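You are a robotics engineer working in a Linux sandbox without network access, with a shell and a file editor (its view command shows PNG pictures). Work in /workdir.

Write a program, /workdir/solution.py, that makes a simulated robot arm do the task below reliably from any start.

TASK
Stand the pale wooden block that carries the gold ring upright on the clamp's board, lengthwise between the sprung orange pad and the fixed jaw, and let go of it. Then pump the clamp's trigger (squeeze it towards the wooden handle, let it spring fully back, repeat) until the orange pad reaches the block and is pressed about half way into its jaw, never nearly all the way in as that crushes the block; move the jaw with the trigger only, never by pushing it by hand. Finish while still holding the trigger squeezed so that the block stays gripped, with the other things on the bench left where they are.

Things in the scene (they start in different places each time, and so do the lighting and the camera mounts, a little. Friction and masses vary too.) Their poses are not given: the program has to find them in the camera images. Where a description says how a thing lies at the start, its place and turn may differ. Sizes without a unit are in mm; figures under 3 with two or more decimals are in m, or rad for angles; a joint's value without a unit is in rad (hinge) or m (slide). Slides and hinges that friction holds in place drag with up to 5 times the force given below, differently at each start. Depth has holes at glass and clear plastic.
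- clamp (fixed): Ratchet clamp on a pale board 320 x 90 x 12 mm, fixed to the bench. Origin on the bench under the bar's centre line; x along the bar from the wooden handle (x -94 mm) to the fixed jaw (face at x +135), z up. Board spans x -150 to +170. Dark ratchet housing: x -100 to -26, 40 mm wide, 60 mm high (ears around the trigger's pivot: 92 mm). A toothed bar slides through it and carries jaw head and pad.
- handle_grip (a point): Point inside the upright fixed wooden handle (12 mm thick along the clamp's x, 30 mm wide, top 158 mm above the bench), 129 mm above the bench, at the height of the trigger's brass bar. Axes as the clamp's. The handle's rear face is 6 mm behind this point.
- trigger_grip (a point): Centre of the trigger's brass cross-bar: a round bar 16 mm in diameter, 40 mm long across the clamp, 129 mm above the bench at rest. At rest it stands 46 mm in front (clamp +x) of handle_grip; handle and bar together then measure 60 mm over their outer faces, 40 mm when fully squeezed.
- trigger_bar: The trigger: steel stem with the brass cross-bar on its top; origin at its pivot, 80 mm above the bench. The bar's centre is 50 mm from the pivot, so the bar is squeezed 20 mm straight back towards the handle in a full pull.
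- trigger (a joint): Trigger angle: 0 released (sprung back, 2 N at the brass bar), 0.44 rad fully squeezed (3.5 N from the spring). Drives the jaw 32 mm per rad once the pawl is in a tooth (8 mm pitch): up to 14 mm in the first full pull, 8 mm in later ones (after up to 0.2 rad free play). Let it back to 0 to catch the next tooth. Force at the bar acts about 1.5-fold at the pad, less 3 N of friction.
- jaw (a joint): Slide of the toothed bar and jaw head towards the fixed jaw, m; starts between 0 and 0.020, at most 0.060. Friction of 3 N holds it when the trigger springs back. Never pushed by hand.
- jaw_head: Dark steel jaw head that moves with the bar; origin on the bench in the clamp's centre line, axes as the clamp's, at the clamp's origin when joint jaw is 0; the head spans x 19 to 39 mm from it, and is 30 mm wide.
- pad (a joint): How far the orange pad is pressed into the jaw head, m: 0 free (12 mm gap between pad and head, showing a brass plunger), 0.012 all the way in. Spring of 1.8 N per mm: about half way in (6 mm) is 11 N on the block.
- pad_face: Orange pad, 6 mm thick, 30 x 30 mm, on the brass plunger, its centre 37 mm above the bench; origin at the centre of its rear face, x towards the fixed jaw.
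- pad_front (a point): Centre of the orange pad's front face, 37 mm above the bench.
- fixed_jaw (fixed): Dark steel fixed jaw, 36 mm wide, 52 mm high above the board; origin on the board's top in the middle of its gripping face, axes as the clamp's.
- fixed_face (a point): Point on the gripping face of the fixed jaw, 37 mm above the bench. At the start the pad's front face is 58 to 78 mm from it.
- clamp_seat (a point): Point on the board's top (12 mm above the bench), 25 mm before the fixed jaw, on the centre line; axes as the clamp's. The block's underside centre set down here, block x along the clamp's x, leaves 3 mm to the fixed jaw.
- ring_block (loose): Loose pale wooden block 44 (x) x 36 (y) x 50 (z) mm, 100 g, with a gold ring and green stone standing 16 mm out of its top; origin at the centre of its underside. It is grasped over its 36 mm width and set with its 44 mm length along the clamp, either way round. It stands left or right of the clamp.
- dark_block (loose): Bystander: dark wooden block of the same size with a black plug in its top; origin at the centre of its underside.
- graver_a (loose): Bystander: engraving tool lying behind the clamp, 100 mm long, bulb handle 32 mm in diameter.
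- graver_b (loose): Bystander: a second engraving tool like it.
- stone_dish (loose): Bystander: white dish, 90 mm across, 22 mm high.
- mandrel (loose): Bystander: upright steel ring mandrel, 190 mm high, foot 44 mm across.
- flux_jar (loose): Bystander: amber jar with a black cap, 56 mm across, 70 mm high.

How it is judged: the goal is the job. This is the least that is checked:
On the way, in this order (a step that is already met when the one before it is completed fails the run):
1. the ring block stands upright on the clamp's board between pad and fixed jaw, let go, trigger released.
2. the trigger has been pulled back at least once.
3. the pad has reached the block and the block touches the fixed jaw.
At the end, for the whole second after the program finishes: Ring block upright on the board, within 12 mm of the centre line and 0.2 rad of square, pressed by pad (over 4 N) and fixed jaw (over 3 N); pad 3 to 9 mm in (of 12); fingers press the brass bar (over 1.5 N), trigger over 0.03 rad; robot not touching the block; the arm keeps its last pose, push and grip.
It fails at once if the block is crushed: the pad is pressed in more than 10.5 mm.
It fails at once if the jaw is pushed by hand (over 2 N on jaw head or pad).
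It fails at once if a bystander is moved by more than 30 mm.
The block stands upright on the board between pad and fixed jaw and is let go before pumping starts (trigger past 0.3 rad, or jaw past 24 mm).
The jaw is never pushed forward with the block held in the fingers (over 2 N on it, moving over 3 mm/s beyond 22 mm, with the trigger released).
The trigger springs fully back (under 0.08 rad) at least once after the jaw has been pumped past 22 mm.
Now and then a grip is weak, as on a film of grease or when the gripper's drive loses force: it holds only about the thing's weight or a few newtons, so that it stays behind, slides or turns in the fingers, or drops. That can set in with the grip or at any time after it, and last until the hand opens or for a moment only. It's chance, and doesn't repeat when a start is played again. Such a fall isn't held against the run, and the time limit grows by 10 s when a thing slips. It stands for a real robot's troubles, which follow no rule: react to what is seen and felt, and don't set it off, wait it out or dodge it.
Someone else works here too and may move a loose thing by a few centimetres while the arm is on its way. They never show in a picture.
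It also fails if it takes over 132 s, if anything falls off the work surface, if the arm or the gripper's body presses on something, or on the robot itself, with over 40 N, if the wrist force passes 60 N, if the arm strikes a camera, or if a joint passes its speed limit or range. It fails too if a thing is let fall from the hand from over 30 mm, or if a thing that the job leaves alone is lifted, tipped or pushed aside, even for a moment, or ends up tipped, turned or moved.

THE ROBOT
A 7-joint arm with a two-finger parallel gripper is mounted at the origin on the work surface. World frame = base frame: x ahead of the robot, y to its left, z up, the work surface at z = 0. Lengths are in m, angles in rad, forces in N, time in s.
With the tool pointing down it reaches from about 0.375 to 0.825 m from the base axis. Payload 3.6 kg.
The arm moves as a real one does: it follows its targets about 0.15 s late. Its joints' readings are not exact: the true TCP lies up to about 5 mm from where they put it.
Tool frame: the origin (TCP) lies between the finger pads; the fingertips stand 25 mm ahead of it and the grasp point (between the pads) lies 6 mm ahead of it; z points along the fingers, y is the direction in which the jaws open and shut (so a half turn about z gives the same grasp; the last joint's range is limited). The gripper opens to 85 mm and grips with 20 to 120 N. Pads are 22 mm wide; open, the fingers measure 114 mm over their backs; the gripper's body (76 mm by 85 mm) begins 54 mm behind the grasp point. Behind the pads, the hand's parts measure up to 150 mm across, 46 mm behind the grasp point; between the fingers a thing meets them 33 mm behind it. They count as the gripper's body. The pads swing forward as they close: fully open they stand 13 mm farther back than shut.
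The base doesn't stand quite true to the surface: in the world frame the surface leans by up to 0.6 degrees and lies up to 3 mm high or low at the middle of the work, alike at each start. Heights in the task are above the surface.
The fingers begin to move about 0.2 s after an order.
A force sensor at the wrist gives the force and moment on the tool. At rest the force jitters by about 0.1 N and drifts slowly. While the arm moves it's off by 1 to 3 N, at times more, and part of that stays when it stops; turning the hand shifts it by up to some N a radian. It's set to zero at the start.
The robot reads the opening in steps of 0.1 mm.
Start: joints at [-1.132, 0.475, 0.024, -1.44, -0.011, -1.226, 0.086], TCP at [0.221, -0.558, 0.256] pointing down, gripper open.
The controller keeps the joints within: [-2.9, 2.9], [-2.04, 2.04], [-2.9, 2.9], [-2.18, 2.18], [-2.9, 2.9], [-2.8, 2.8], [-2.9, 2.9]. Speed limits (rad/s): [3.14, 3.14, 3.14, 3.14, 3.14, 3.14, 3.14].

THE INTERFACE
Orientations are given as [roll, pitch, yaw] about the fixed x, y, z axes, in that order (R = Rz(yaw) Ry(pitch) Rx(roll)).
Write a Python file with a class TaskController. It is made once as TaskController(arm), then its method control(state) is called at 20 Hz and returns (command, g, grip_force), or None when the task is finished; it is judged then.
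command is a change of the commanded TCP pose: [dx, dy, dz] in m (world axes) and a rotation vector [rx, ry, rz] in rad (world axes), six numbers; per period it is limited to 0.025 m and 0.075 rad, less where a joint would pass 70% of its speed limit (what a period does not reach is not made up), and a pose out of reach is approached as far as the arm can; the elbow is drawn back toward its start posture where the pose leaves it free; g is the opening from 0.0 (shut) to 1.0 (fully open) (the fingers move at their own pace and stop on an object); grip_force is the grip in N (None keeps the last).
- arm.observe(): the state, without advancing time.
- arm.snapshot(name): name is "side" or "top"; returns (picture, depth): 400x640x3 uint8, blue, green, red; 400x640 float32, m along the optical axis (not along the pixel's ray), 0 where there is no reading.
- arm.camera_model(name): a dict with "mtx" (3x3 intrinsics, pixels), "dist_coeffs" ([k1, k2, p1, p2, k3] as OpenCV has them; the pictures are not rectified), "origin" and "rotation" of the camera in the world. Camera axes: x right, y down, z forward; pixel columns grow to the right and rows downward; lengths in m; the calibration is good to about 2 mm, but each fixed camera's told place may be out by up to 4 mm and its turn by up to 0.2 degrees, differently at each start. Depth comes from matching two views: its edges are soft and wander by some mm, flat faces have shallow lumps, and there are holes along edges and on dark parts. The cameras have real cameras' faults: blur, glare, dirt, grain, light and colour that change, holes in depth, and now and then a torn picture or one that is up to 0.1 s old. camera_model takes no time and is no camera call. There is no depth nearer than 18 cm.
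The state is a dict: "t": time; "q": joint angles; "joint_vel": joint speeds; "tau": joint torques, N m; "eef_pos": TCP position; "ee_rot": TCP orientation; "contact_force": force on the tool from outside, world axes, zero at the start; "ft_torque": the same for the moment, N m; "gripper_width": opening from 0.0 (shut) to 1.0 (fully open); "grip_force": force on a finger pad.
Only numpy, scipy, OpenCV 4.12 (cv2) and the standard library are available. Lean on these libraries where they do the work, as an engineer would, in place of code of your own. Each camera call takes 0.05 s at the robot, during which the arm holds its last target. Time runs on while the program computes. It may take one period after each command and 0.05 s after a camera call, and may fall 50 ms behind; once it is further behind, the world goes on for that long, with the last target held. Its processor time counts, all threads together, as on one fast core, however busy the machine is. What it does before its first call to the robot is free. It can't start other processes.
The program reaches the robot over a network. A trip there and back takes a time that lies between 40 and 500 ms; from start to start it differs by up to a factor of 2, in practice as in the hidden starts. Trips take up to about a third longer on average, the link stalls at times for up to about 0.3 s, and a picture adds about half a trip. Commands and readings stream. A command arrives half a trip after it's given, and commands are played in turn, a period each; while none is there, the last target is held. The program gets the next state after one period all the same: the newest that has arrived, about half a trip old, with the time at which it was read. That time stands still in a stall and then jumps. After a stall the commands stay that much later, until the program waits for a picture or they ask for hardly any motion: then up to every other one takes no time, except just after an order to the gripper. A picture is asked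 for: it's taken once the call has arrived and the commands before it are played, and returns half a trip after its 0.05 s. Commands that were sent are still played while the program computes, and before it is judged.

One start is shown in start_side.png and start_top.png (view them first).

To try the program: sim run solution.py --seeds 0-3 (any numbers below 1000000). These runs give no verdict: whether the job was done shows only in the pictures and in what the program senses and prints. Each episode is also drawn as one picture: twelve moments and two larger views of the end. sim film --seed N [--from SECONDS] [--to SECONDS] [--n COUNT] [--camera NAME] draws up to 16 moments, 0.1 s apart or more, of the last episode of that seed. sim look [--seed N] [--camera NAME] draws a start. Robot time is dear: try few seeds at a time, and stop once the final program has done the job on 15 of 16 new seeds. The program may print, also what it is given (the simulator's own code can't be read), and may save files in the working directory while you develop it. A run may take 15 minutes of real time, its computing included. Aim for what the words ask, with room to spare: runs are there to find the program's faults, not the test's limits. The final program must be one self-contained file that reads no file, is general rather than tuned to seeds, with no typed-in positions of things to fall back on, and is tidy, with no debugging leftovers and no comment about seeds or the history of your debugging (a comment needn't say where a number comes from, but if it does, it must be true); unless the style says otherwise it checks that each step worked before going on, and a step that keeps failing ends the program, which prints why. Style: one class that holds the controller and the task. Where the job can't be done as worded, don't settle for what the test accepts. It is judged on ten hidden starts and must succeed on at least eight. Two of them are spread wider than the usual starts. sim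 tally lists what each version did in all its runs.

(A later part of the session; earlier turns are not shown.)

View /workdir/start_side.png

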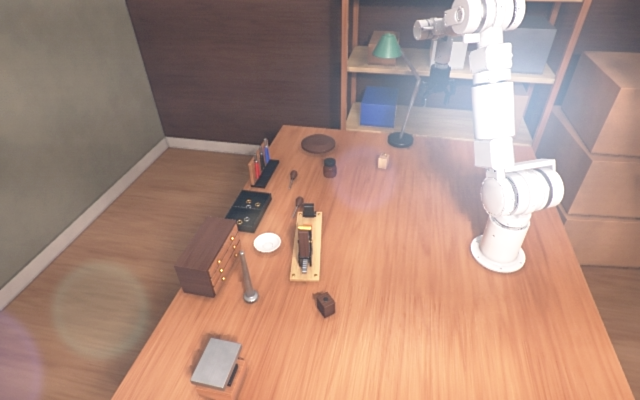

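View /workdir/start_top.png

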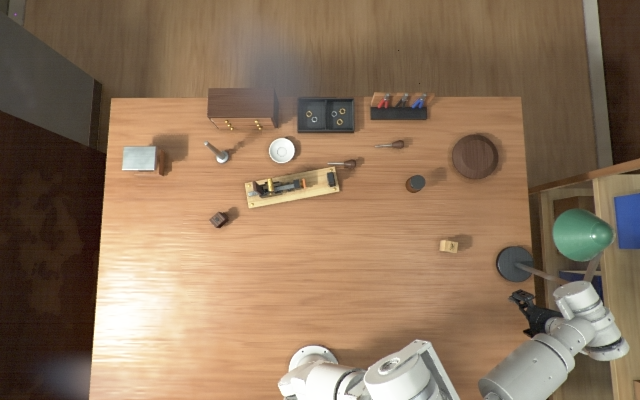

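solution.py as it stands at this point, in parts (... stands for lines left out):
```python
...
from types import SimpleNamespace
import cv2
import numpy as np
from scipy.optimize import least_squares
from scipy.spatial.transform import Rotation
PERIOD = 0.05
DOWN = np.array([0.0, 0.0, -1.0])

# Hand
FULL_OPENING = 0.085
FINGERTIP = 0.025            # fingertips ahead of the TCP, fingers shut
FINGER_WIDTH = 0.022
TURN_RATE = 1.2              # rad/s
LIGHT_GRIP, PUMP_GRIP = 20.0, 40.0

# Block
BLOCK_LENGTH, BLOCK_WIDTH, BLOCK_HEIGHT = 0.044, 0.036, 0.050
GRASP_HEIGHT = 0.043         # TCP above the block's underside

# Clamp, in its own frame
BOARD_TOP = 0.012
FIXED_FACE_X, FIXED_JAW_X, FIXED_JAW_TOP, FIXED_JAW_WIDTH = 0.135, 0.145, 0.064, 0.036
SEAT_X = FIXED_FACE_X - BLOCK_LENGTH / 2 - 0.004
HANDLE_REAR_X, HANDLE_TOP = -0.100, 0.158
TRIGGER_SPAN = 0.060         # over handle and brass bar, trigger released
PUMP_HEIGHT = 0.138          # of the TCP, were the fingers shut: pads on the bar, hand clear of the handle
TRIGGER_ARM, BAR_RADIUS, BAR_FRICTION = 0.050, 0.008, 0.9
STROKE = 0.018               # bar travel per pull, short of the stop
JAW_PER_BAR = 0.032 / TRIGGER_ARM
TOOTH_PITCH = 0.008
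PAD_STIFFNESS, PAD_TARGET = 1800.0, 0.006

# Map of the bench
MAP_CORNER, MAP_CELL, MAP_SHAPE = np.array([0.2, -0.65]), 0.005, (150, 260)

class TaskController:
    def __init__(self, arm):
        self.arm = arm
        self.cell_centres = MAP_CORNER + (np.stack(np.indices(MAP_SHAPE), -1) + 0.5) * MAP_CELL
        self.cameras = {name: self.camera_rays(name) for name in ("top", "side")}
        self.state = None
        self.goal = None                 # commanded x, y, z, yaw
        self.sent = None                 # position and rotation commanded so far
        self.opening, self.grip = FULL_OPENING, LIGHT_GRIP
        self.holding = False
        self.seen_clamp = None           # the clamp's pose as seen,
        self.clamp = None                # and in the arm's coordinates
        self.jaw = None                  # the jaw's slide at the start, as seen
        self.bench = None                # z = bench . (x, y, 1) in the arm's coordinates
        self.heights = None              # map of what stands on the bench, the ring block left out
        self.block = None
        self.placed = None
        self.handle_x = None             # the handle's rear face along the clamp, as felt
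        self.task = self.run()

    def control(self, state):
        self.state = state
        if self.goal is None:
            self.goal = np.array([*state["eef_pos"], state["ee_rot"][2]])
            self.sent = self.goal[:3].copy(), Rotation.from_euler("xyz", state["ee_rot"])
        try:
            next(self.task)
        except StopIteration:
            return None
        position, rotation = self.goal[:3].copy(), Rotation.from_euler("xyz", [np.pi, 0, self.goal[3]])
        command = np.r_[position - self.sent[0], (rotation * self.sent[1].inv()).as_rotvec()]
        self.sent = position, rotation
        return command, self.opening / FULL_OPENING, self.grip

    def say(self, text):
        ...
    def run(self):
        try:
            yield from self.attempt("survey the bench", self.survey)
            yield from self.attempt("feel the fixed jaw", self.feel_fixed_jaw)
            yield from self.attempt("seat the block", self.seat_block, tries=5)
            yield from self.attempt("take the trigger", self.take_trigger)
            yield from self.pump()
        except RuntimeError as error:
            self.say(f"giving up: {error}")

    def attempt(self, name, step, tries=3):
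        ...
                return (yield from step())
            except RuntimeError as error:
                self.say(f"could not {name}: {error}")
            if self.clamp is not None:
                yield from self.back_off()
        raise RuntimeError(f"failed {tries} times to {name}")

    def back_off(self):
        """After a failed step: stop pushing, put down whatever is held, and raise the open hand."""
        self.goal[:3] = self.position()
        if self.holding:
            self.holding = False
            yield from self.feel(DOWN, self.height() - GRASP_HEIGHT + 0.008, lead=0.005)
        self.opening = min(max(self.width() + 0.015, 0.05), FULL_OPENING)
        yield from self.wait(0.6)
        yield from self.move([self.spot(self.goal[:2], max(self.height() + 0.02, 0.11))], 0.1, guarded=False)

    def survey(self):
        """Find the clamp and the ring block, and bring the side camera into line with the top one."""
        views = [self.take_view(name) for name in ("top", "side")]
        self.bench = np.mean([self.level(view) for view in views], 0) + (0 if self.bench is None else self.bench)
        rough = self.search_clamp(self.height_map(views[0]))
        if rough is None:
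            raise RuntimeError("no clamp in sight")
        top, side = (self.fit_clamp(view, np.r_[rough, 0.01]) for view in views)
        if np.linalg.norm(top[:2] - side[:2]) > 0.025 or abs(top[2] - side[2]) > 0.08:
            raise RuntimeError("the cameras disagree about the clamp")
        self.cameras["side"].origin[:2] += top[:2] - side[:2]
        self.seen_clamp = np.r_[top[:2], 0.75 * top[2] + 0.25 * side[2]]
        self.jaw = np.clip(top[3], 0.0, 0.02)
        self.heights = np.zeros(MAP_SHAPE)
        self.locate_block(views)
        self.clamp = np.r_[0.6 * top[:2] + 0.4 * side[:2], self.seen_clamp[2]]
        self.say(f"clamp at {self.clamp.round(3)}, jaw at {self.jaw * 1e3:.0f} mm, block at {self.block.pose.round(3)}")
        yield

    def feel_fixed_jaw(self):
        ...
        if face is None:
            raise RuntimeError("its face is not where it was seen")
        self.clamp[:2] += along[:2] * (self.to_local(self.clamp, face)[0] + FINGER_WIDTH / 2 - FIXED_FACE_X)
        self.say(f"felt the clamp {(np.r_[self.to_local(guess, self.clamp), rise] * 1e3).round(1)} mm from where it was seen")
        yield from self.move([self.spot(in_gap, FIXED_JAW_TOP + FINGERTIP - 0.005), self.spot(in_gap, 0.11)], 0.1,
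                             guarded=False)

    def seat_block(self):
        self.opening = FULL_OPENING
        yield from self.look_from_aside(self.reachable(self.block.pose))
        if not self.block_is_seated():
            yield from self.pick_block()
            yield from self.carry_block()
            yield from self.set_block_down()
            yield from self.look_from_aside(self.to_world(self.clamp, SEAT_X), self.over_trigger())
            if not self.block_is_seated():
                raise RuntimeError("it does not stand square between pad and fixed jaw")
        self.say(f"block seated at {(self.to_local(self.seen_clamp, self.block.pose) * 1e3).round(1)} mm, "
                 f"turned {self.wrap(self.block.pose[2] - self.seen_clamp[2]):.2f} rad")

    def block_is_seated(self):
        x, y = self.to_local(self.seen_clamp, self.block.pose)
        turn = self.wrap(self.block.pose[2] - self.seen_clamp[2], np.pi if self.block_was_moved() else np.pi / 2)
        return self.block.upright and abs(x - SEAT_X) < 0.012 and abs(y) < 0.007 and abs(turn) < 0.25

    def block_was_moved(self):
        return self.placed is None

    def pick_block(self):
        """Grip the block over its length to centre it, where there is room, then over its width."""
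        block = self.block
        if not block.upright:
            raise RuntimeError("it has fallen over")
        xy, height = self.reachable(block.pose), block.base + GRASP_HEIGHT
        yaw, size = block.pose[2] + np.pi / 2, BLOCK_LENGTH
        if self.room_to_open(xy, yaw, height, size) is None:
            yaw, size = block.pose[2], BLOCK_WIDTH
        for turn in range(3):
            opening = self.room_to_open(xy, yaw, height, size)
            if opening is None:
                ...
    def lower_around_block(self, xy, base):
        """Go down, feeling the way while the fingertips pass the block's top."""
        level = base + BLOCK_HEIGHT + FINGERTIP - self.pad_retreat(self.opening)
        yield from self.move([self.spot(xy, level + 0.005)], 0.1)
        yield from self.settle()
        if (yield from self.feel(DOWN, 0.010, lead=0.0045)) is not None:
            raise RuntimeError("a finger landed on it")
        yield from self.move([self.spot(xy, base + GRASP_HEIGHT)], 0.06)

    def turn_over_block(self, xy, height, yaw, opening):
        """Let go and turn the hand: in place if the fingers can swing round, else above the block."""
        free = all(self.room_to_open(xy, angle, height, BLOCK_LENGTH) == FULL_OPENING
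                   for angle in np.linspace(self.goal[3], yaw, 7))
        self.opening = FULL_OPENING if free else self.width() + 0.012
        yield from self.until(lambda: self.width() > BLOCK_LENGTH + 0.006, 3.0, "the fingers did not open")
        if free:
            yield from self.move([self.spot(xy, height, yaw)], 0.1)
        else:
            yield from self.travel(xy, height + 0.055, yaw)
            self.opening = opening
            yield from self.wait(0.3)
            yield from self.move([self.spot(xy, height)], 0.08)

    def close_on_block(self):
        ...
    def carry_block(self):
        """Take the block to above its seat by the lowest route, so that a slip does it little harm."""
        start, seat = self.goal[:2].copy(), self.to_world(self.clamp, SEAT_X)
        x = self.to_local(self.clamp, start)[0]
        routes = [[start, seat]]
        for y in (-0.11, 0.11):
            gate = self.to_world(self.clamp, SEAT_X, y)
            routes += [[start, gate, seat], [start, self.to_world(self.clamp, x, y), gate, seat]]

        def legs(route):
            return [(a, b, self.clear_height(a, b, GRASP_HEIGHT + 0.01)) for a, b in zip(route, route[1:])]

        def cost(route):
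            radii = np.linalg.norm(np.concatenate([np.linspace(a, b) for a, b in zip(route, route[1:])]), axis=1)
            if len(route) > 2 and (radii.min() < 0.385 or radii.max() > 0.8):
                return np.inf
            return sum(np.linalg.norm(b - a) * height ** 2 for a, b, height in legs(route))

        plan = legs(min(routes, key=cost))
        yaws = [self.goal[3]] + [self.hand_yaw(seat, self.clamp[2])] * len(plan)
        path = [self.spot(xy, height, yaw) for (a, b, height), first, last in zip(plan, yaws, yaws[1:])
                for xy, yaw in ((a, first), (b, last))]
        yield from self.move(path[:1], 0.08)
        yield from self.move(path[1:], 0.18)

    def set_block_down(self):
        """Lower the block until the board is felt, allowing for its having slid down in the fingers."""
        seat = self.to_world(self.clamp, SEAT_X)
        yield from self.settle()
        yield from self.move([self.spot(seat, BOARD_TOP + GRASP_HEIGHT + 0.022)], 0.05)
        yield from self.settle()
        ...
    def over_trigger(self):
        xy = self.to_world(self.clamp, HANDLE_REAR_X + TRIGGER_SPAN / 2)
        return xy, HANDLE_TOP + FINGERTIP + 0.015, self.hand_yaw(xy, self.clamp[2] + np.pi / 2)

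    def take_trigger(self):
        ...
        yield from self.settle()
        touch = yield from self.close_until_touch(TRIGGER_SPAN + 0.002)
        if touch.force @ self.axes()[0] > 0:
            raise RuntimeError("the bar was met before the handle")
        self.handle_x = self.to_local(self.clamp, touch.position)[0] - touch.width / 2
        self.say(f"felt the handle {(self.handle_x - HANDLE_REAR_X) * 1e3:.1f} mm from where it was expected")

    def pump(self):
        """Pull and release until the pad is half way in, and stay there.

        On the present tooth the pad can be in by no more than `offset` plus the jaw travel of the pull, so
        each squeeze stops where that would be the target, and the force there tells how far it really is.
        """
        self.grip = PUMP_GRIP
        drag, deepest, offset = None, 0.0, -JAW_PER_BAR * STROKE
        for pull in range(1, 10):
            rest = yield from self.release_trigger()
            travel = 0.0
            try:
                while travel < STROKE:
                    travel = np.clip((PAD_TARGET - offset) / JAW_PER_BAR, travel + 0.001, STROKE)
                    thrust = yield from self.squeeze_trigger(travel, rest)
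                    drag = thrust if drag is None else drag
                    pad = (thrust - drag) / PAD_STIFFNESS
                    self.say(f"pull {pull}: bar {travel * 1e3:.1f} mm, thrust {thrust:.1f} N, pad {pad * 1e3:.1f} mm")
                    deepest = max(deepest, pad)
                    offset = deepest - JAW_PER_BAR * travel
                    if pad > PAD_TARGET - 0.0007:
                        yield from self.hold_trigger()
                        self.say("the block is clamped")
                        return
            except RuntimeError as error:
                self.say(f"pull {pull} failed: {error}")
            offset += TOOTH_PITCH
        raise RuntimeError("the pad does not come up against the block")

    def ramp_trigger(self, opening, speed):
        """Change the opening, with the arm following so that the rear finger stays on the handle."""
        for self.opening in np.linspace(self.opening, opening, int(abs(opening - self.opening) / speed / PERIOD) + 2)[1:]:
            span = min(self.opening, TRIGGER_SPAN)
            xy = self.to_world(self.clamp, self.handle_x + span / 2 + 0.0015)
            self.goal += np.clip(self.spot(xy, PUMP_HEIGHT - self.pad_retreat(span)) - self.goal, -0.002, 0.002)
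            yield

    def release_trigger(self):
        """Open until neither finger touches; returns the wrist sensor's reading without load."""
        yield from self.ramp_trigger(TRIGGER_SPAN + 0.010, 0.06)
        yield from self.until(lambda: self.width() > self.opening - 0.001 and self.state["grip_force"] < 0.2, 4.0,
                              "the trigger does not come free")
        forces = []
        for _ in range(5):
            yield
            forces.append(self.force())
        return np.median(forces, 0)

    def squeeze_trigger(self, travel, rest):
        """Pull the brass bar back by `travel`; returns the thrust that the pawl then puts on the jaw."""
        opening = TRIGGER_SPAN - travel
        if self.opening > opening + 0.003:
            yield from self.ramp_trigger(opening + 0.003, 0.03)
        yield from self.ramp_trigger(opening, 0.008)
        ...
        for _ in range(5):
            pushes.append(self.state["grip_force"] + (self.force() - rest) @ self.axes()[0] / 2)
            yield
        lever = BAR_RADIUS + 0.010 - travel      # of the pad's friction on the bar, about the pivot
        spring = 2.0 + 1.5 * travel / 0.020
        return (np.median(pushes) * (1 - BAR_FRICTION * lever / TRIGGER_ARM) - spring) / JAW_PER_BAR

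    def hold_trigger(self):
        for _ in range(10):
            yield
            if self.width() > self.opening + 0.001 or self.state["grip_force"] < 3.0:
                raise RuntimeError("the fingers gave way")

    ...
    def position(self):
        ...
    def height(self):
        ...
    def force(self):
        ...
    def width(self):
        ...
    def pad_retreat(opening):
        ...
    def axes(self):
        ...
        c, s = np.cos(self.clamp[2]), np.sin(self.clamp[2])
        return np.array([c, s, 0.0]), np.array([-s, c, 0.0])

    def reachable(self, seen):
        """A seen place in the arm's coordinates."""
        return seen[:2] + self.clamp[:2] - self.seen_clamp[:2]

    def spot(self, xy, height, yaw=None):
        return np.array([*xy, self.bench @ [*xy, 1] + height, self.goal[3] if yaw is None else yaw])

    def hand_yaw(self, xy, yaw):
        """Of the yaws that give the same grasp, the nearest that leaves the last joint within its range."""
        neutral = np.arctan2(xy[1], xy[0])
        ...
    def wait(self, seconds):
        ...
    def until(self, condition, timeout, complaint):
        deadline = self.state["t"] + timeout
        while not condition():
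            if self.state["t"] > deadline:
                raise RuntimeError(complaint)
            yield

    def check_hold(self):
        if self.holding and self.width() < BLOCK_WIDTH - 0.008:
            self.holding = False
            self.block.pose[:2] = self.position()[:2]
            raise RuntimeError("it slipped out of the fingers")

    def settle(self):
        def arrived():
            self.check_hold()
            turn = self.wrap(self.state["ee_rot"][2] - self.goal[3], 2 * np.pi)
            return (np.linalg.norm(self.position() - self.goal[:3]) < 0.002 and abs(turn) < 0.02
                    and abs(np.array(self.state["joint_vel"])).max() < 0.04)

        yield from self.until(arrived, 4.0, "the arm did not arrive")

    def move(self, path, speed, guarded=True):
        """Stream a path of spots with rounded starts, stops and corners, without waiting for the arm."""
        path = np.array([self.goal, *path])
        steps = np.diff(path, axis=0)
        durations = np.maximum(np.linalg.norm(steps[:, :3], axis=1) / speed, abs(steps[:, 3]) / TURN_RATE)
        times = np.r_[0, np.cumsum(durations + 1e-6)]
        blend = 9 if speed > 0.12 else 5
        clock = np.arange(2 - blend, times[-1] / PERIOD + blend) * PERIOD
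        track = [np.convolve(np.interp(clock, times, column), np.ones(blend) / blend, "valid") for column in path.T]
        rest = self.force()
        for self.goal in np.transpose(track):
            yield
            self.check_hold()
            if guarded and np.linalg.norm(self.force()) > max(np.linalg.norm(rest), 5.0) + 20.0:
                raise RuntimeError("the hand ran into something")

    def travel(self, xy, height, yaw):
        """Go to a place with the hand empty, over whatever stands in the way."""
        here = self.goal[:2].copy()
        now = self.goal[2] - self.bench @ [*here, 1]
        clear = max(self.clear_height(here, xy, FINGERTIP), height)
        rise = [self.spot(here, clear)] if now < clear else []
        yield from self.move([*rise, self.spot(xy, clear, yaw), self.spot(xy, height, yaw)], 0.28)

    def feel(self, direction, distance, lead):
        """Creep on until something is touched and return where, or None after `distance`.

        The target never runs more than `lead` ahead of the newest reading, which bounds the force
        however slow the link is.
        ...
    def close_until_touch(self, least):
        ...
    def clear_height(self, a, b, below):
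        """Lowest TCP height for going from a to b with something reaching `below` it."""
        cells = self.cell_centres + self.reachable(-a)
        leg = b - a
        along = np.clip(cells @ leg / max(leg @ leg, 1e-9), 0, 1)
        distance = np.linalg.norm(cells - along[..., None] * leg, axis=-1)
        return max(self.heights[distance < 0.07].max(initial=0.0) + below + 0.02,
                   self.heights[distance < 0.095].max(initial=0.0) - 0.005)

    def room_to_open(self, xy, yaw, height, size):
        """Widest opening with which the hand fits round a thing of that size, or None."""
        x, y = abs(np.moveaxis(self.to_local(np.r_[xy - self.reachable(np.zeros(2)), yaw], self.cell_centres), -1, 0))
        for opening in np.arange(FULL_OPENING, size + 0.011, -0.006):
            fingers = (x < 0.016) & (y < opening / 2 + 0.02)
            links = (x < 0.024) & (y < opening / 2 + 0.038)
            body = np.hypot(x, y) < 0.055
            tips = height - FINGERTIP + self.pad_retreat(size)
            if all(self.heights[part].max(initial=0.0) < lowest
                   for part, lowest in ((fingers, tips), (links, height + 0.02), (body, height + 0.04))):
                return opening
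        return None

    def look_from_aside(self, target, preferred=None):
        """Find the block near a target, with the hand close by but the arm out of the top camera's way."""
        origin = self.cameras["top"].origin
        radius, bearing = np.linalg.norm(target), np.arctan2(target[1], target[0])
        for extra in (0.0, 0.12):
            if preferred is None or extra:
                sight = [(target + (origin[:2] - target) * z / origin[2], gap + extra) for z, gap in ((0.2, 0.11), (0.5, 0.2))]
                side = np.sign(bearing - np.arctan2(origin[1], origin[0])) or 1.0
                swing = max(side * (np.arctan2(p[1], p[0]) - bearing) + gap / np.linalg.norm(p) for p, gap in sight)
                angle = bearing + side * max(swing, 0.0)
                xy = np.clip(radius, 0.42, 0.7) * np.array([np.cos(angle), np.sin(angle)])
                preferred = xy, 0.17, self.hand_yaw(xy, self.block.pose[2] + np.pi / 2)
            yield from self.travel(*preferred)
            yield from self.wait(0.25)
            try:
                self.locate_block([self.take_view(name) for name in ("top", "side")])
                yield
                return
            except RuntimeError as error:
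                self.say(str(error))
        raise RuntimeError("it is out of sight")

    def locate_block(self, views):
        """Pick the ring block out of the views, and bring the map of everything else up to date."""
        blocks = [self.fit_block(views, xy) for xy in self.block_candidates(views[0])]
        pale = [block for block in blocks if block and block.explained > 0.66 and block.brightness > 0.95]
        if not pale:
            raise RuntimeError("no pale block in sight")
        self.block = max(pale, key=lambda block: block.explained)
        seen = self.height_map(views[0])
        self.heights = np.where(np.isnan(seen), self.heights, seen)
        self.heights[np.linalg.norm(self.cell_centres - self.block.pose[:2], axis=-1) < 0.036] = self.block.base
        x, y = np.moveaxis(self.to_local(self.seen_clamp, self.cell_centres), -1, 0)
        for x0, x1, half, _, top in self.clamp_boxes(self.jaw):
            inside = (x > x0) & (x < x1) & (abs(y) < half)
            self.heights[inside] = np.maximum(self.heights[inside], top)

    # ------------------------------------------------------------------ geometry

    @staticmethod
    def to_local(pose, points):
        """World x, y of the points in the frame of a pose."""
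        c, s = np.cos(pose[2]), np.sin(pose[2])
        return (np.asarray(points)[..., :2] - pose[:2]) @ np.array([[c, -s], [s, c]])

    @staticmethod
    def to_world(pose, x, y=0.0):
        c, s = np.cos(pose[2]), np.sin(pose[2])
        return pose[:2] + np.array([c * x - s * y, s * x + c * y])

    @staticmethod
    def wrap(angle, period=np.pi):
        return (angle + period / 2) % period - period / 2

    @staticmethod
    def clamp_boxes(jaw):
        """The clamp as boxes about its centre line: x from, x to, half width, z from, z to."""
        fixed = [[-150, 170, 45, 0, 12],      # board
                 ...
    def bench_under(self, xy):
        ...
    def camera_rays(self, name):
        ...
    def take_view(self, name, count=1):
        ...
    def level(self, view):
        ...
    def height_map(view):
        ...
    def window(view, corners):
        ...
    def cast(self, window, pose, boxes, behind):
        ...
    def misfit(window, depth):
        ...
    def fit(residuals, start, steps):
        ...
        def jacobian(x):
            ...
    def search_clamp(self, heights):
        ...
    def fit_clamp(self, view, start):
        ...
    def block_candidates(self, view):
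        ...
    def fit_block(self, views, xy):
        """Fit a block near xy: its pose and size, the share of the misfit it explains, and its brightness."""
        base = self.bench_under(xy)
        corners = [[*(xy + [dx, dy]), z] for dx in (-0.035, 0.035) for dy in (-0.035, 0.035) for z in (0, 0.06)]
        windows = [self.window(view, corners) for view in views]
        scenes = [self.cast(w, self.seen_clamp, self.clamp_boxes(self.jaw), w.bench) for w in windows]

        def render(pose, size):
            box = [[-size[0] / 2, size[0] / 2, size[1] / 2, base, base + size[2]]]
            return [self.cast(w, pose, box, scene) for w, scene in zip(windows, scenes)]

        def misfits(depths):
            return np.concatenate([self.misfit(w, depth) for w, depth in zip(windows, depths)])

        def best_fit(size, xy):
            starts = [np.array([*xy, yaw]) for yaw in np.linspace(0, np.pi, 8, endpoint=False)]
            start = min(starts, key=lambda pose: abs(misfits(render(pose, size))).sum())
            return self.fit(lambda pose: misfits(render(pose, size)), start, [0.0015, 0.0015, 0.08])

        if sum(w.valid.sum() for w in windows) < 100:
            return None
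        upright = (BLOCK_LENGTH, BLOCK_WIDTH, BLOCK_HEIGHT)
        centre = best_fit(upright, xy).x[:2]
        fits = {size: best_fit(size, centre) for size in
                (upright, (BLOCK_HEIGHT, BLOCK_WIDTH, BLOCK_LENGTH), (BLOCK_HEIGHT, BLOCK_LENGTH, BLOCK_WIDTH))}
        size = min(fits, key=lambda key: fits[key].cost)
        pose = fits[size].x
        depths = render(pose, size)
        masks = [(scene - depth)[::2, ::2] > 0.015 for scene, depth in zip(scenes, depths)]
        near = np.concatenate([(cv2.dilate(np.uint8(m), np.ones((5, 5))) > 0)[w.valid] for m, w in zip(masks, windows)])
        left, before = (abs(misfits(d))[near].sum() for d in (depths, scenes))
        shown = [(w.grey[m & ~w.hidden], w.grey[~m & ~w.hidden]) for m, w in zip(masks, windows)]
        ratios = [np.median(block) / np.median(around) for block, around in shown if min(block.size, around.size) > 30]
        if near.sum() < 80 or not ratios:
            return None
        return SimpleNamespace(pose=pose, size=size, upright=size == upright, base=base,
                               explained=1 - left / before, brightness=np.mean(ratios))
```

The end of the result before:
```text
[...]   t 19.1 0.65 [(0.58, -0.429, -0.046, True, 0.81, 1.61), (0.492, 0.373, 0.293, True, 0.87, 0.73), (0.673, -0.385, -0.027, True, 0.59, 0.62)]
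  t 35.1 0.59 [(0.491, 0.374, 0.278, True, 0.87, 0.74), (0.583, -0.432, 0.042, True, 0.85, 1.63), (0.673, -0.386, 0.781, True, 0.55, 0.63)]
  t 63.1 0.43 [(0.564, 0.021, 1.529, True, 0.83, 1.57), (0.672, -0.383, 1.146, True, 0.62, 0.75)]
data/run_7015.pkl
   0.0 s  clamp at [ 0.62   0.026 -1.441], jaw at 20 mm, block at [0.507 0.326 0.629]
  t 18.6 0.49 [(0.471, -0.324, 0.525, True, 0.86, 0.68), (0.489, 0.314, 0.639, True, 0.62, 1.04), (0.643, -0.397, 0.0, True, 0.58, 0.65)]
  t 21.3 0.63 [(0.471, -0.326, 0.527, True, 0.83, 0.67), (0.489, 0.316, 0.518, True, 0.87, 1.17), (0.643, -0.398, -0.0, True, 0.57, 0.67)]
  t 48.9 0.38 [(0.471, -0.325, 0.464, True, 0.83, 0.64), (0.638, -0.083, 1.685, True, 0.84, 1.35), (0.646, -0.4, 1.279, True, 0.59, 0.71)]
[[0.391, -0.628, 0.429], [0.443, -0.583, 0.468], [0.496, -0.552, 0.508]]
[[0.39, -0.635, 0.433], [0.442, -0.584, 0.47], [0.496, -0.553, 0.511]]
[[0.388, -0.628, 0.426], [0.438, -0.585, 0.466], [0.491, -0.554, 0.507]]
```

```bash
cd /workdir; python3 -c "
import pickle,numpy as np
for f,t,b in((5408,21.5,(.574,.252)),(7015,18.1,(.507,.326))):
  D=pickle.load(open(f'data/run_{f}.pkl','rb'))
  for l in D['log']:
    if abs(l[1]['t']-t)<.16: p=l[1]['eef_pos'];print(f,round(l[1]['t'],2),p.round(3),np.linalg.norm(p[:2]-b).round(3),np.linalg.norm(p-[*b,.025]).round(3))
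L,C=pickle.load(open('data/exp.pkl','rb'))
for r in L[abs(L[:,1]-27.4)<.1]: print(r[1],r[7:10],np.linalg.norm(r[7:9]-(.574,.252)),np.linalg.norm(r[7:10]-(.574,.252,.025)))
"
```

```text
5408 21.42 [0.518 0.005 0.205] 0.253 0.311
5408 21.47 [0.518 0.019 0.205] 0.24 0.3
5408 21.52 [0.517 0.033 0.205] 0.226 0.289
5408 21.57 [0.517 0.047 0.205] 0.213 0.279
5408 21.62 [0.516 0.061 0.205] 0.199 0.268
7015 17.94 [0.495 0.248 0.207] 0.079 0.199
7015 17.99 [0.489 0.26  0.207] 0.068 0.195
7015 18.05 [0.482 0.275 0.208] 0.057 0.192
7015 18.1 [0.476 0.288 0.209] 0.049 0.19
7015 18.16 [0.47  0.304 0.209] 0.043 0.189
7015 18.2 [0.465 0.315 0.209] 0.043 0.189
7015 18.24 [0.461 0.325 0.209] 0.046 0.19
27.3 [0.52045394 0.0142802  0.21103046] 0.24367577487850403 0.3065700833030809
27.35 [0.52021119 0.02012301 0.21103382] 0.2380339740392846 0.3021071911131473
27.4 [0.51996403 0.02587141 0.21103505] 0.23249521618722452 0.2977634376707255
27.4583 [0.51967397 0.03245376 0.21103672] 0.22616778521068698 0.29285069403320546
```

```bash
cd /workdir; cat > ed.py <<'E'
import re
def sub(s,a,b):
    assert s.count(a)==1,(s.count(a),a); return s.replace(a,b)
def meth(s,name,new):
    m=re.search(r'(    @staticmethod\n)?    def %s\(.*?(?=\n    def |\n    @static|\n    # ---|\Z)'%name,s,re.S); assert m,name
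    return s[:m.start()]+new+s[m.end()+(0 if new else 1):]
E
python3 - <<'E'
from ed import *
s=open('solution.py').read()
s=sub(s,'LIGHT_GRIP, PUMP_GRIP = 20.0, 40.0','LIGHT_GRIP, PUMP_GRIP, FIRM_GRIP = 20.0, 40.0, 60.0')
s=sub(s,"GRASP_HEIGHT = 0.043         # TCP above the block's underside\n","""GRASP_HEIGHT = 0.043         # TCP above the block's underside
CARRY_HEIGHT = 0.095         # of the TCP: low, yet the fingertips clear the ring if the block drops
HOVER_HEIGHT = 0.125         # of the TCP: close, yet the side camera sees the block under the hand
""")
s=sub(s,'BLOCK_LENGTH / 2 - 0.004','BLOCK_LENGTH / 2 - 0.005')
s=sub(s,"STROKE = 0.018               # bar travel per pull, short of the stop\n","""GAUGE_TRAVEL = 0.018         # of the bar: the pawl drives, and the trigger's stop adds no force yet
FULL_TRAVEL = 0.022          # of the bar: against the stop, as the pawl needs to reach the next tooth
""")
s=sub(s,"        self.placed = None\n","        self.dark_block = None           # where the other block was seen\n")
s=sub(s,"""        position, rotation = self.goal[:3].copy(), Rotation.from_euler("xyz", [np.pi, 0, self.goal[3]])
""","""        position = self.sent[0] + np.clip(self.goal[:3] - self.sent[0], -0.0144, 0.0144)
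        rotation = Rotation.from_euler("xyz", [np.pi, 0, self.goal[3]])
""")
s=sub(s,"""            self.goal = np.array([*state["eef_pos"], state["ee_rot"][2]])
            self.sent = self.goal[:3].copy(), Rotation.from_euler("xyz", state["ee_rot"])
""","""            self.goal = np.array([*state["eef_pos"], state["ee_rot"][2]])
            self.sent = self.measured_pose()
""")
s=sub(s,"""            yield from self.attempt("feel the fixed jaw\"""","""            yield from self.move([self.goal * [0.85, 0.85, 1, 1]], 0.2)   # draw in, away from the bench's edge
            yield from self.attempt("feel the fixed jaw\"""")
s=meth(s,'back_off','''    def back_off(self):
        """After a failed step: put down whatever is held, and raise the open hand."""
        if self.holding:
            yield from self.put_down(self.bench_under(self.seen(self.goal)))
        self.opening, self.grip = min(max(self.width() + 0.015, 0.05), FULL_OPENING), LIGHT_GRIP
        yield from self.wait(0.4)
        yield from self.move([self.spot(self.goal[:2], max(self.goal_height() + 0.01, 0.11))], 0.1, guarded=False)
''')
s=sub(s,"""        self.locate_block(views)
        self.clamp""","""        self.locate_block(views)
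        self.clamp""")
s=meth(s,'seat_block','''    def seat_block(self):
        self.opening, self.grip = FULL_OPENING, LIGHT_GRIP
        if not (yield from self.hover_over_block()):
            self.say("the block is not under the hand, looking again")
            yield from self.look_from(*self.aside_of(self.reachable(self.block.pose)))
        if not self.block_is_seated():
            yield from self.pick_block()
            yield from self.carry_block()
            yield from self.put_down(BOARD_TOP)
            yield from self.move([self.spot(self.goal[:2], HOVER_HEIGHT)], 0.15, guarded=False)
            yield from self.look_from(*self.over_trigger())
            if not self.block_is_seated():
                raise RuntimeError("it does not stand square between pad and fixed jaw")
        self.say(f"block seated at {(self.to_local(self.seen_clamp, self.block.pose) * 1e3).round(1)} mm, "
                 f"turned {self.wrap(self.block.pose[2] - self.seen_clamp[2], np.pi / 2):.2f} rad")

    def hover_over_block(self):
        """Go to just above the block; true if the side camera shows it still standing on the bench there."""
        if self.block.base or not self.block.upright:
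            return False
        xy = self.reachable(self.block.pose)
        yield from self.travel(xy, HOVER_HEIGHT, self.hand_yaw(xy, self.block.pose[2] + np.pi / 2))
        yield from self.wait(0.25)
        found = self.fit_block([self.take_view("side")], self.block.pose[:2])
        yield
        return (found is not None and found.explained > 0.6
                and np.linalg.norm(found.pose[:2] - self.block.pose[:2]) < 0.009)
''')
s=meth(s,'block_is_seated','''    def block_is_seated(self):
        """The grip has told the block's length from its width, so the cameras need only show it square."""
        x, y = self.to_local(self.seen_clamp, self.block.pose)
        turn = self.wrap(self.block.pose[2] - self.seen_clamp[2], np.pi / 2)
        return self.block.upright and abs(x - SEAT_X) < 0.012 and abs(y) < 0.008 and abs(turn) < 0.25
''')
s=meth(s,'block_was_moved','')
s=sub(s,"""        yield from self.move([self.spot(xy, base + GRASP_HEIGHT)], 0.06)
""","""        yield from self.move([self.spot(xy, base + GRASP_HEIGHT)], 0.05)
""")
s=sub(s,"""            yield from self.move([self.spot(xy, height)], 0.08)
""","""            yield from self.move([self.spot(xy, height)], 0.08)
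            yield from self.settle()
""")
s=sub(s,"for y in (-0.11, 0.11):","for y in (-0.12, 0.12):")
s=sub(s,"            return [(a, b, self.clear_height(a, b, GRASP_HEIGHT + 0.01)) for a, b in zip(route, route[1:])]","            return [(a, b, max(self.clear_height(a, b, GRASP_HEIGHT + 0.005), CARRY_HEIGHT))\n                    for a, b in zip(route, route[1:])]")
s=sub(s,"""        yield from self.move(path[1:], 0.18)
""","""        yield from self.move(path[1:], 0.18)
        yield from self.settle()
""")
s=meth(s,'set_block_down','''    def put_down(self, base):
        """Lower the block until it is felt to stand, and let go.

        It may have slid down in the fingers, so the feeling starts early; in a weak grip it slides up
        again unfelt, so the feeling ends just below where it must stand.
        """
        early = 0.022 if self.grip == LIGHT_GRIP else 0.032
        yield from self.move([self.spot(self.goal[:2], min(base + GRASP_HEIGHT + early, self.goal_height()))], 0.06,
                             guarded=False)
        yield from self.settle()
        yield from self.feel(DOWN, self.goal_height() - base - GRASP_HEIGHT + 0.006, lead=0.005)
        self.say(f"set down {(self.height(self.position()) - base - GRASP_HEIGHT) * 1e3:.1f} mm above the expected height")
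        self.let_go()
        yield from self.wait(0.2)
        self.opening = BLOCK_WIDTH + 0.024
        yield from self.until(lambda: self.width() > BLOCK_WIDTH + 0.01, 3.0, "the fingers did not open")

    def let_go(self):
        """Note that the block has left the hand, and expect it below."""
        self.holding = False
        self.block.pose = np.r_[self.seen(self.position()), self.state["ee_rot"][2]]
        self.block.base = self.bench_under(self.block.pose)
''')
s=sub(s,"HANDLE_TOP + FINGERTIP + 0.015,","HANDLE_TOP + FINGERTIP + 0.02,")
s=meth(s,'pump','''    def pump(self):
        """Pull and release until the pad is half way in, and stay there.

        The first pull may be mostly free play. The second is still clear of the block and measures the
        clamp's own drag; from then on, any thrust beyond that drag is the pad's spring.
        """
        self.grip = PUMP_GRIP
        for pull in range(1, 11):
            try:
                rest = yield from self.release_trigger()
                travel = (yield from self.gauge_pad(rest)) if pull > 1 else None
                if travel is None:
                    yield from self.squeeze_trigger(FULL_TRAVEL, 0.03)
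                    continue
                yield from self.squeeze_trigger(travel, 0.008)
                yield from self.hold_trigger(rest)
                self.say(f"clamped on pull {pull}, holding the bar at {travel * 1e3:.1f} mm")
                return
            except RuntimeError as error:
                self.say(f"pull {pull} failed: {error}")
        raise RuntimeError("the pad does not come to press the block")

    def gauge_pad(self, rest):
        """Squeeze in steps that cannot crush the block, gauging the pad at each.

        Returns the bar travel that puts the pad half way in, or None if this tooth does not reach so far.
        """
        travel = GAUGE_TRAVEL
        if self.deepest > 0.001:
            travel -= (self.deepest + TOOTH_PITCH - PAD_TARGET) / JAW_PER_BAR
        while True:
            yield from self.squeeze_trigger(max(travel - 0.003, TRIGGER_SPAN - self.opening), 0.03, check=False)
            yield from self.squeeze_trigger(travel, 0.008)
            thrust = yield from self.measure_thrust(rest)
            if self.drag is None and thrust > 1.5:
                self.drag = thrust
            pad = 0.0 if self.drag is None else max(thrust - self.drag, 0.0) / PAD_STIFFNESS
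            self.deepest = max(self.deepest, pad)
            self.say(f"bar at {travel * 1e3:.1f} mm, thrust {thrust:.1f} N, pad {pad * 1e3:.1f} mm in")
            if pad > PAD_TARGET - 0.0007:
                return travel
            if travel >= GAUGE_TRAVEL:
                travel += max(PAD_TARGET - self.deepest, 0.0) / JAW_PER_BAR
                return min(travel, FULL_TRAVEL) if travel < FULL_TRAVEL + 0.0012 else None
            travel = min(travel + max(PAD_TARGET - max(pad, self.deepest - 0.0015), 0.0007) / JAW_PER_BAR, GAUGE_TRAVEL)
''')
s=sub(s,"        self.task = self.run()\n","""        self.drag = None                 # thrust that moves the free jaw
        self.deepest = 0.0               # farthest the pad has been gauged to be in
        self.task = self.run()
""")
s=sub(s,"self.handle_x + span / 2 + 0.0015","self.handle_x + span / 2 + 0.001")
s=meth(s,'squeeze_trigger','''    def squeeze_trigger(self, travel, speed, check=True):
        yield from self.ramp_trigger(TRIGGER_SPAN - travel, speed)
        if check:
            yield from self.until(lambda: self.width() < self.opening + 0.0004, 2.2, "the fingers are too weak")

    def measure_thrust(self, rest):
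        """The pawl's thrust on the jaw, from the force of the front finger on the brass bar.

        The pads report the mean of the two fingers' forces, and the wrist their difference.
        """
        pushes = []
        for _ in range(6):
            if self.width() > self.opening + 0.0006:
                raise RuntimeError("the fingers gave way")
            pushes.append(self.state["grip_force"] + (self.force() - rest) @ self.axes()[0] / 2)
            yield
        travel = TRIGGER_SPAN - self.opening
        lever = BAR_RADIUS + 0.010 - travel      # of the pad's friction on the bar, about the pivot
        spring = 2.0 + 1.5 * travel / 0.020
        return (np.median(pushes) * (1 - BAR_FRICTION * lever / TRIGGER_ARM) - spring) / JAW_PER_BAR
''')
s=meth(s,'hold_trigger','''    def hold_trigger(self, rest):
        thrust = yield from self.measure_thrust(rest)
        self.say(f"thrust {thrust:.1f} N against a drag of {self.drag:.1f} N")
        if thrust < self.drag + PAD_STIFFNESS * PAD_TARGET / 2:
            raise RuntimeError("the pad does not press")
''')
s=meth(s,'height','''    def measured_pose(self):
        return self.position(), Rotation.from_euler("xyz", self.state["ee_rot"])

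    def height(self, point):
        return point[2] - self.bench @ [*point[:2], 1]

    def goal_height(self):
        return self.height(self.goal)
''')
s=sub(s,"""    def spot(self""",'''    def seen(self, place):
        """A place in the arm's coordinates as the top camera has it."""
        return place[:2] - self.clamp[:2] + self.seen_clamp[:2]

    def spot(self''')
s=meth(s,'check_hold','''    def check_hold(self):
        """Grip harder if the grip weakens; fail if the block is gone."""
        if self.holding and self.width() < BLOCK_WIDTH - 0.008:
            self.let_go()
            raise RuntimeError("it slipped out of the fingers")
        if self.holding and self.grip == LIGHT_GRIP and self.state["grip_force"] < LIGHT_GRIP / 2:
            self.say("the grip is weak, gripping harder")
            self.grip = FIRM_GRIP
''')
s=meth(s,'settle','''    def settle(self):
        deadline = self.state["t"] + 4.0
        while (np.linalg.norm(self.position() - self.goal[:3]) > 0.002 or abs(np.array(self.state["joint_vel"])).max() > 0.04
               or abs(self.wrap(self.state["ee_rot"][2] - self.goal[3], 2 * np.pi)) > 0.02):
            self.check_hold()
            if self.state["t"] > deadline or np.linalg.norm(self.force()) > 30.0:
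                if np.linalg.norm(self.force()) < 10.0:      # nothing in the way: a command was cut short
                    self.sent = self.measured_pose()
                self.goal[:3] = self.position()
                raise RuntimeError("the arm did not arrive")
            yield
''')
s=sub(s,"""                raise RuntimeError("the hand ran""","""                self.goal[:3] = self.position()
                raise RuntimeError("the hand ran""")
s=meth(s,'travel','''    def travel(self, xy, height, yaw):
        """Take the empty hand over whatever stands in the way to a place, no lower than is clear there."""
        here = self.goal[:2].copy()
        height = max(height, self.clear_height(xy, xy, FINGERTIP))
        clear = max(height, self.clear_height(here, xy, FINGERTIP))
        rise = [self.spot(here, clear)] if self.goal_height() < clear else []
        yield from self.move([*rise, self.spot(xy, clear, yaw), self.spot(xy, height, yaw)], 0.28)
''')
s=sub(s,"cells = self.cell_centres + self.reachable(-a)","cells = self.cell_centres - self.seen(a)")
s=sub(s,"np.r_[xy - self.reachable(np.zeros(2)), yaw]","np.r_[self.seen(xy), yaw]")
s=meth(s,'look_from_aside','''    def aside_of(self, target, margin=0.0):
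        """Where the hand can wait without the arm hiding a target from the top camera.

        That is to the target's left, because the wrist and forearm lie to the left of the hand.
        """
        origin = self.cameras["top"].origin
        sight = [target + (origin[:2] - target) * z / origin[2] for z in (0.15, 0.5)]
        bearing = max(np.arctan2(p[1], p[0]) + (0.13 + margin) / np.linalg.norm(p) for p in sight)
        xy = np.clip(np.linalg.norm(target), 0.45, 0.65) * np.array([np.cos(bearing), np.sin(bearing)])
        return xy, 0.17, self.hand_yaw(xy, self.goal[3])

    def look_from(self, xy, height, yaw):
        """Find the block with the hand at the given place or, failing that, well out of the way."""
        for _ in range(2):
            yield from self.travel(xy, height, yaw)
            yield from self.wait(0.25)
            found = self.locate_block([self.take_view(name) for name in ("top", "side")])
            yield
            if found:
                return
            xy, height, yaw = self.aside_of(self.reachable(self.block.pose), 0.1)
        raise RuntimeError("it is out of sight")
''')
s=meth(s,'locate_block','''    def locate_block(self, views):
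        """Pick the ring block out of the views and update the map of everything else; true if found.

        It is the brightest block. Shade can dim it, so once the dark block is known, a block that is not
        much darker than the bench will do if it lies nearer the ring block's last place.
        """
        fits = [self.fit_block(views, xy) for xy in self.block_candidates(views[0])]
        blocks = sorted((b for b in fits if b and b.explained > 0.68), key=lambda b: -b.brightness)
        if not blocks:
            return False
        best = blocks[0]
        expected = self.dark_block is not None and (np.linalg.norm(best.pose[:2] - self.block.pose[:2])
                                                    < np.linalg.norm(best.pose[:2] - self.dark_block))
        if best.brightness < (0.8 if expected else 0.95):
            return False
        self.block = best
        if len(blocks) > 1 and blocks[-1].brightness < 0.95:
            self.dark_block = blocks[-1].pose[:2]

        heights = self.height_map(views[0])
        self.heights = np.where(np.isnan(heights), self.heights, heights)
        origin = views[0].camera.origin
        for z in (0.0, 0.03):                    # the block, and its blurred far edge
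            centre = best.pose[:2] + (best.pose[:2] - origin[:2]) * z / origin[2]
            self.heights[np.linalg.norm(self.cell_centres - centre, axis=-1) < 0.038] = best.base
        x, y = np.moveaxis(self.to_local(self.seen_clamp, self.cell_centres), -1, 0)
        for x0, x1, half, _, top in self.clamp_boxes(self.jaw):
            inside = (x > x0) & (x < x1) & (abs(y) < half)
            self.heights[inside] = np.maximum(self.heights[inside], top)
        return True
''')
s=sub(s,"""        self.locate_block(views)
        self.clamp""","""        if not self.locate_block(views):
            raise RuntimeError("no pale block in sight")
        self.clamp""")
s=meth(s,'take_view','''    def take_view(self, name):
        """A picture and its points. Depth that is missing, or blurred with the arm, is not valid."""
        picture, depth = self.arm.snapshot(name)
        camera = self.cameras[name]
        points = camera.origin + camera.rays * depth[..., None]
        x, y, z = np.moveaxis(points - self.goal[:3], -1, 0)
        arm = (depth > 0) & ((points[..., 2] > 0.205) | ((np.hypot(x, y) < 0.1) & (z > -0.04)))
        hidden = cv2.dilate(arm.astype(np.uint8), np.ones((9, 9), np.uint8)) > 0
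        return SimpleNamespace(camera=camera, grey=picture.mean(2), depth=depth, points=points,
                               hidden=hidden, valid=(depth > 0) & ~hidden)
''')
s=sub(s,"size = min(fits, key=lambda key: fits[key].cost)","size = min(fits, key=lambda key: fits[key].cost * (0.85 if key == upright else 1.0))")
open('solution.py','w').write(s)
E
cat > an.py <<'E'
import pickle,sys,numpy as np
for f in sys.argv[1:]:
    D=pickle.load(open(f,'rb'));P={}
    for n,st,g,o in D['log']:
        k='/'.join([x for x in n.split('/') if x not in('attempt','seat_block')][:2]);P[k]=max(P.get(k,0),np.linalg.norm(st['contact_force']))
    print(f,{k:int(v) for k,v in P.items() if v>18},'q7',round(max(abs(l[1]['q'][6]) for l in D['log']),2))
E
python3 an.py data/run_*; mkdir -p data/old; mv data/run_* data/old; cat solution.py devtail.py > dev.py; sim run dev.py --seeds 0,2,5,11
```

```text
data/run_5408.pkl {'feel_fixed_jaw/move': 24, 'set_block_down/wait': 19, 'set_block_down/until': 35} q7 1.93
data/run_5411.pkl {'feel_fixed_jaw/move': 27, 'set_block_down/until': 33} q7 1.81
data/run_7013.pkl {'feel_fixed_jaw/move': 27, 'set_block_down/wait': 24, 'set_block_down/until': 41} q7 1.81
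data/run_7014.pkl {'feel_fixed_jaw/move': 23, 'set_block_down/until': 36} q7 1.92
data/run_7015.pkl {'feel_fixed_jaw/move': 30, 'feel_fixed_jaw/wait': 18, 'set_block_down/until': 30, 'pump/release_trigger': 20, 'pump/ramp_trigger': 21, 'pump': 20} q7 2.08
seed 0: stopped at 132.01 s: out of time (132.01 s, 1.19 s of it while the program computed)
  peaks (forces smoothed over 0.04 s; joint_speed as a share of its limit): {'wrist_N': 25.32, 'joint_speed': 0.42}
  printed:
    data/run_10203.pkl
       0.0 s  clamp at [ 0.609 -0.099 -1.816], jaw at 19 mm, block at [0.504 0.406 0.982]
      18.3 s  felt the clamp [ 4.9 -3.4  0.7] mm from where it was seen
      34.6 s  holding the block, 35.5 mm wide, at grip 2
      46.3 s  set down 2.6 mm above the expected height
      52.5 s  block seated at [110.4  -0.6] mm, turned 0.07 rad
      57.0 s  felt the handle 0.8 mm from where it was expected
      63.8 s  bar at 18.0 mm, thrust 12.3 N, pad 0.0 mm in
      68.5 s  bar at 18.0 mm, thrust 20.1 N, pad 4.3 mm in
      71.1 s  pull 3 failed: the fingers are too weak
      74.6 s  bar at 8.1 mm, thrust -0.2 N, pad 0.0 mm in
      76.1 s  bar at 13.1 mm, thrust -0.0 N, pad 0.0 mm in
      77.6 s  bar at 18.0 mm, thrust 0.7 N, pad 0.0 mm in
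      80.1 s  pull 4 failed: the fingers are too weak
      83.6 s  bar at 8.1 mm, thrust -0.7 N, pad 0.0 mm in
      85.1 s  bar at 13.1 mm, thrust 0.1 N, pad 0.0 mm in
      86.6 s  bar at 18.0 mm, thrust 0.9 N, pad 0.0 mm in
      89.1 s  pull 5 failed: the fingers are too weak
      92.7 s  bar at 8.1 mm, thrust -1.0 N, pad 0.0 mm in
      94.2 s  bar at 13.1 mm, thrust -0.1 N, pad 0.0 mm in
      95.7 s  bar at 18.0 mm, thrust 0.9 N, pad 0.0 mm in
      98.3 s  pull 6 failed: the fingers are too weak
     101.8 s  bar at 8.1 mm, thrust -0.9 N, pad 0.0 mm in
     103.3 s  bar at 13.1 mm, thrust -0.1 N, pad 0.0 mm in
     104.7 s  bar at 18.0 mm, thrust 0.8 N, pad 0.0 mm in
     107.4 s  pull 7 failed: the fingers are too weak
     110.9 s  bar at 8.1 mm, thrust -1.0 N, pad 0.0 mm in
     112.4 s  bar at 13.1 mm, thrust -0.2 N, pad 0.0 mm in
     113.9 s  bar at 18.0 mm, thrust 0.9 N, pad 0.0 mm in
     116.5 s  pull 8 failed: the fingers are too weak
     120.0 s  bar at 8.1 mm, thrust -0.7 N, pad 0.0 mm in
     121.4 s  bar at 13.1 mm, thrust 0.1 N, pad 0.0 mm in
     122.9 s  bar at 18.0 mm, thrust 0.9 N, pad 0.0 mm in
     125.4 s  pull 9 failed: the fingers are too weak
     128.9 s  bar at 8.1 mm, thrust -0.9 N, pad 0.0 mm in
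     130.4 s  bar at 13.1 mm, thrust 0.0 N, pad 0.0 mm in
seed 2: ran (76.25 s, 1.55 s of it while the program computed)
  peaks (forces smoothed over 0.04 s; joint_speed as a share of its limit): {'wrist_N': 38.83, 'joint_speed': 0.46}; upsets: ['ring_block was moved 19 mm at 20.7 s']
  printed:
    data/run_10205.pkl
       0.0 s  clamp at [ 0.466 -0.105 -1.773], jaw at 11 mm, block at [0.449 0.361 0.958]
      16.9 s  felt the clamp [ 7.7 -8.6 -2.1] mm from where it was seen
      21.8 s  the block is not under the hand, looking again
      34.8 s  holding the block, 35.6 mm wide, at grip 2
      48.1 s  set down 2.3 mm above the expected height
      53.8 s  block seated at [111.6   1.5] mm, turned 0.04 rad
      57.9 s  felt the handle 1.0 mm from where it was expected
      64.3 s  bar at 18.0 mm, thrust 12.0 N, pad 0.0 mm in
      68.7 s  bar at 18.0 mm, thrust 12.0 N, pad 0.0 mm in
      73.2 s  bar at 18.0 mm, thrust 20.0 N, pad 4.4 mm in
      74.5 s  thrust 25.8 N against a drag of 12.0 N
      74.5 s  clamped on pull 4, holding the bar at 20.4 mm
seed 5: ran (98.47 s, 1.12 s of it while the program computed)
  peaks (forces smoothed over 0.04 s; joint_speed as a share of its limit): {'wrist_N': 43.48, 'joint_speed': 0.45}
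  printed:
    data/run_10207.pkl
       0.0 s  clamp at [ 0.474  0.141 -1.665], jaw at 8 mm, block at [0.487 0.38  1.102]
      16.1 s  felt the clamp [ 2.8 -6.3  1.1] mm from where it was seen
      28.9 s  holding the block, 35.6 mm wide, at grip 2
      39.8 s  set down 1.9 mm above the expected height
      45.4 s  block seated at [109.2  -6.5] mm, turned 0.02 rad
      49.3 s  felt the handle 0.8 mm from where it was expected
      55.7 s  bar at 18.0 mm, thrust 12.2 N, pad 0.0 mm in
      60.0 s  bar at 18.0 mm, thrust 12.2 N, pad 0.0 mm in
      64.3 s  bar at 18.0 mm, thrust 12.2 N, pad 0.0 mm in
      68.6 s  bar at 18.0 mm, thrust 20.1 N, pad 4.4 mm in
      71.2 s  pull 5 failed: the fingers are too weak
      74.5 s  bar at 8.0 mm, thrust -0.5 N, pad 0.0 mm in
      75.9 s  bar at 12.9 mm, thrust -0.3 N, pad 0.0 mm in
      77.3 s  bar at 17.7 mm, thrust 0.3 N, pad 0.0 mm in
      77.6 s  bar at 18.0 mm, thrust 0.3 N, pad 0.0 mm in
      80.3 s  pull 6 failed: the fingers are too weak
      83.5 s  bar at 8.0 mm, thrust -0.5 N, pad 0.0 mm in
      84.8 s  bar at 12.9 mm, thrust 0.0 N, pad 0.0 mm in
      86.1 s  bar at 17.7 mm, thrust 0.4 N, pad 0.0 mm in
      86.6 s  bar at 18.0 mm, thrust 0.4 N, pad 0.0 mm in
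      89.2 s  pull 7 failed: the fingers are too weak
      92.5 s  bar at 8.0 mm, thrust -0.3 N, pad 0.0 mm in
      93.8 s  bar at 12.9 mm, thrust 0.1 N, pad 0.0 mm in
      95.2 s  bar at 17.7 mm, thrust 0.8 N, pad 0.0 mm in
      95.6 s  bar at 18.0 mm, thrust 0.8 N, pad 0.0 mm in
      96.8 s  thrust 24.3 N against a drag of 12.2 N
      96.8 s  clamped on pull 8, holding the bar at 20.5 mm
seed 11: ran (124.93 s, 1.32 s of it while the program computed)
  peaks (forces smoothed over 0.04 s; joint_speed as a share of its limit): {'wrist_N': 47.98, 'joint_speed': 0.34}
  printed:
    data/run_10208.pkl
       0.0 s  clamp at [ 0.431 -0.066 -1.809], jaw at 4 mm, block at [ 0.628 -0.267  2.24 ]
      15.2 s  felt the clamp [ 1.9 -2.  -1. ] mm from where it was seen
      26.4 s  holding the block, 35.6 mm wide, at grip 2
      26.4 s  the grip is weak, gripping harder
      27.4 s  could not seat the block: it slipped out of the fingers
      39.4 s  holding the block, 35.6 mm wide, at grip 2
      47.3 s  set down 1.9 mm above the expected height
      52.6 s  block seated at [110.3   2.2] mm, turned 0.11 rad
      56.9 s  felt the handle 1.3 mm from where it was expected
      63.2 s  bar at 18.0 mm, thrust 11.0 N, pad 0.0 mm in
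      67.3 s  bar at 18.0 mm, thrust 11.2 N, pad 0.1 mm in
      71.3 s  bar at 18.0 mm, thrust 11.2 N, pad 0.1 mm in
      75.4 s  bar at 18.0 mm, thrust 19.0 N, pad 4.5 mm in
      78.0 s  pull 5 failed: the fingers are too weak
      80.9 s  bar at 7.9 mm, thrust -1.0 N, pad 0.0 mm in
      82.2 s  bar at 12.7 mm, thrust -0.6 N, pad 0.0 mm in
      83.5 s  bar at 17.4 mm, thrust -0.1 N, pad 0.0 mm in
      84.5 s  bar at 18.0 mm, thrust 1.1 N, pad 0.0 mm in
      87.0 s  pull 6 failed: the fingers are too weak
      90.0 s  bar at 7.9 mm, thrust -0.7 N, pad 0.0 mm in
      91.3 s  bar at 12.7 mm, thrust -0.7 N, pad 0.0 mm in
      92.6 s  bar at 17.4 mm, thrust -0.1 N, pad 0.0 mm in
      93.5 s  bar at 18.0 mm, thrust 1.3 N, pad 0.0 mm in
      96.1 s  pull 7 failed: the fingers are too weak
      99.1 s  bar at 7.9 mm, thrust -0.9 N, pad 0.0 mm in
     100.4 s  bar at 12.7 mm, thrust -0.7 N, pad 0.0 mm in
     101.7 s  bar at 17.4 mm, thrust -0.1 N, pad 0.0 mm in
     102.6 s  bar at 18.0 mm, thrust 1.2 N, pad 0.0 mm in
     105.2 s  pull 8 failed: the fingers are too weak
     108.2 s  bar at 7.9 mm, thrust -0.4 N, pad 0.0 mm in
     109.5 s  bar at 12.7 mm, thrust -0.5 N, pad 0.0 mm in
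     110.8 s  bar at 17.4 mm, thrust -0.1 N, pad 0.0 mm in
     111.7 s  bar at 18.0 mm, thrust 1.6 N, pad 0.0 mm in
     114.3 s  pull 9 failed: the fingers are too weak
     117.3 s  bar at 7.9 mm, thrust -0.5 N, pad 0.0 mm in
     118.6 s  bar at 12.7 mm, thrust -0.5 N, pad 0.0 mm in
     119.9 s  bar at 17.4 mm, thrust -0.1 N, pad 0.0 mm in
     120.8 s  bar at 18.0 mm, thrust 1.6 N, pad 0.0 mm in
     123.3 s  pull 10 failed: the fingers are too weak
     123.3 s  giving up: the pad does not come to press the block
seed 0 drawn, picture: /workdir/pics/film_22_0.png
seed 2 drawn, picture: /workdir/pics/film_22_2.png
seed 5 drawn, picture: /workdir/pics/film_22_5.png
seed 11 drawn, picture: /workdir/pics/film_22_11.png
4 run
```

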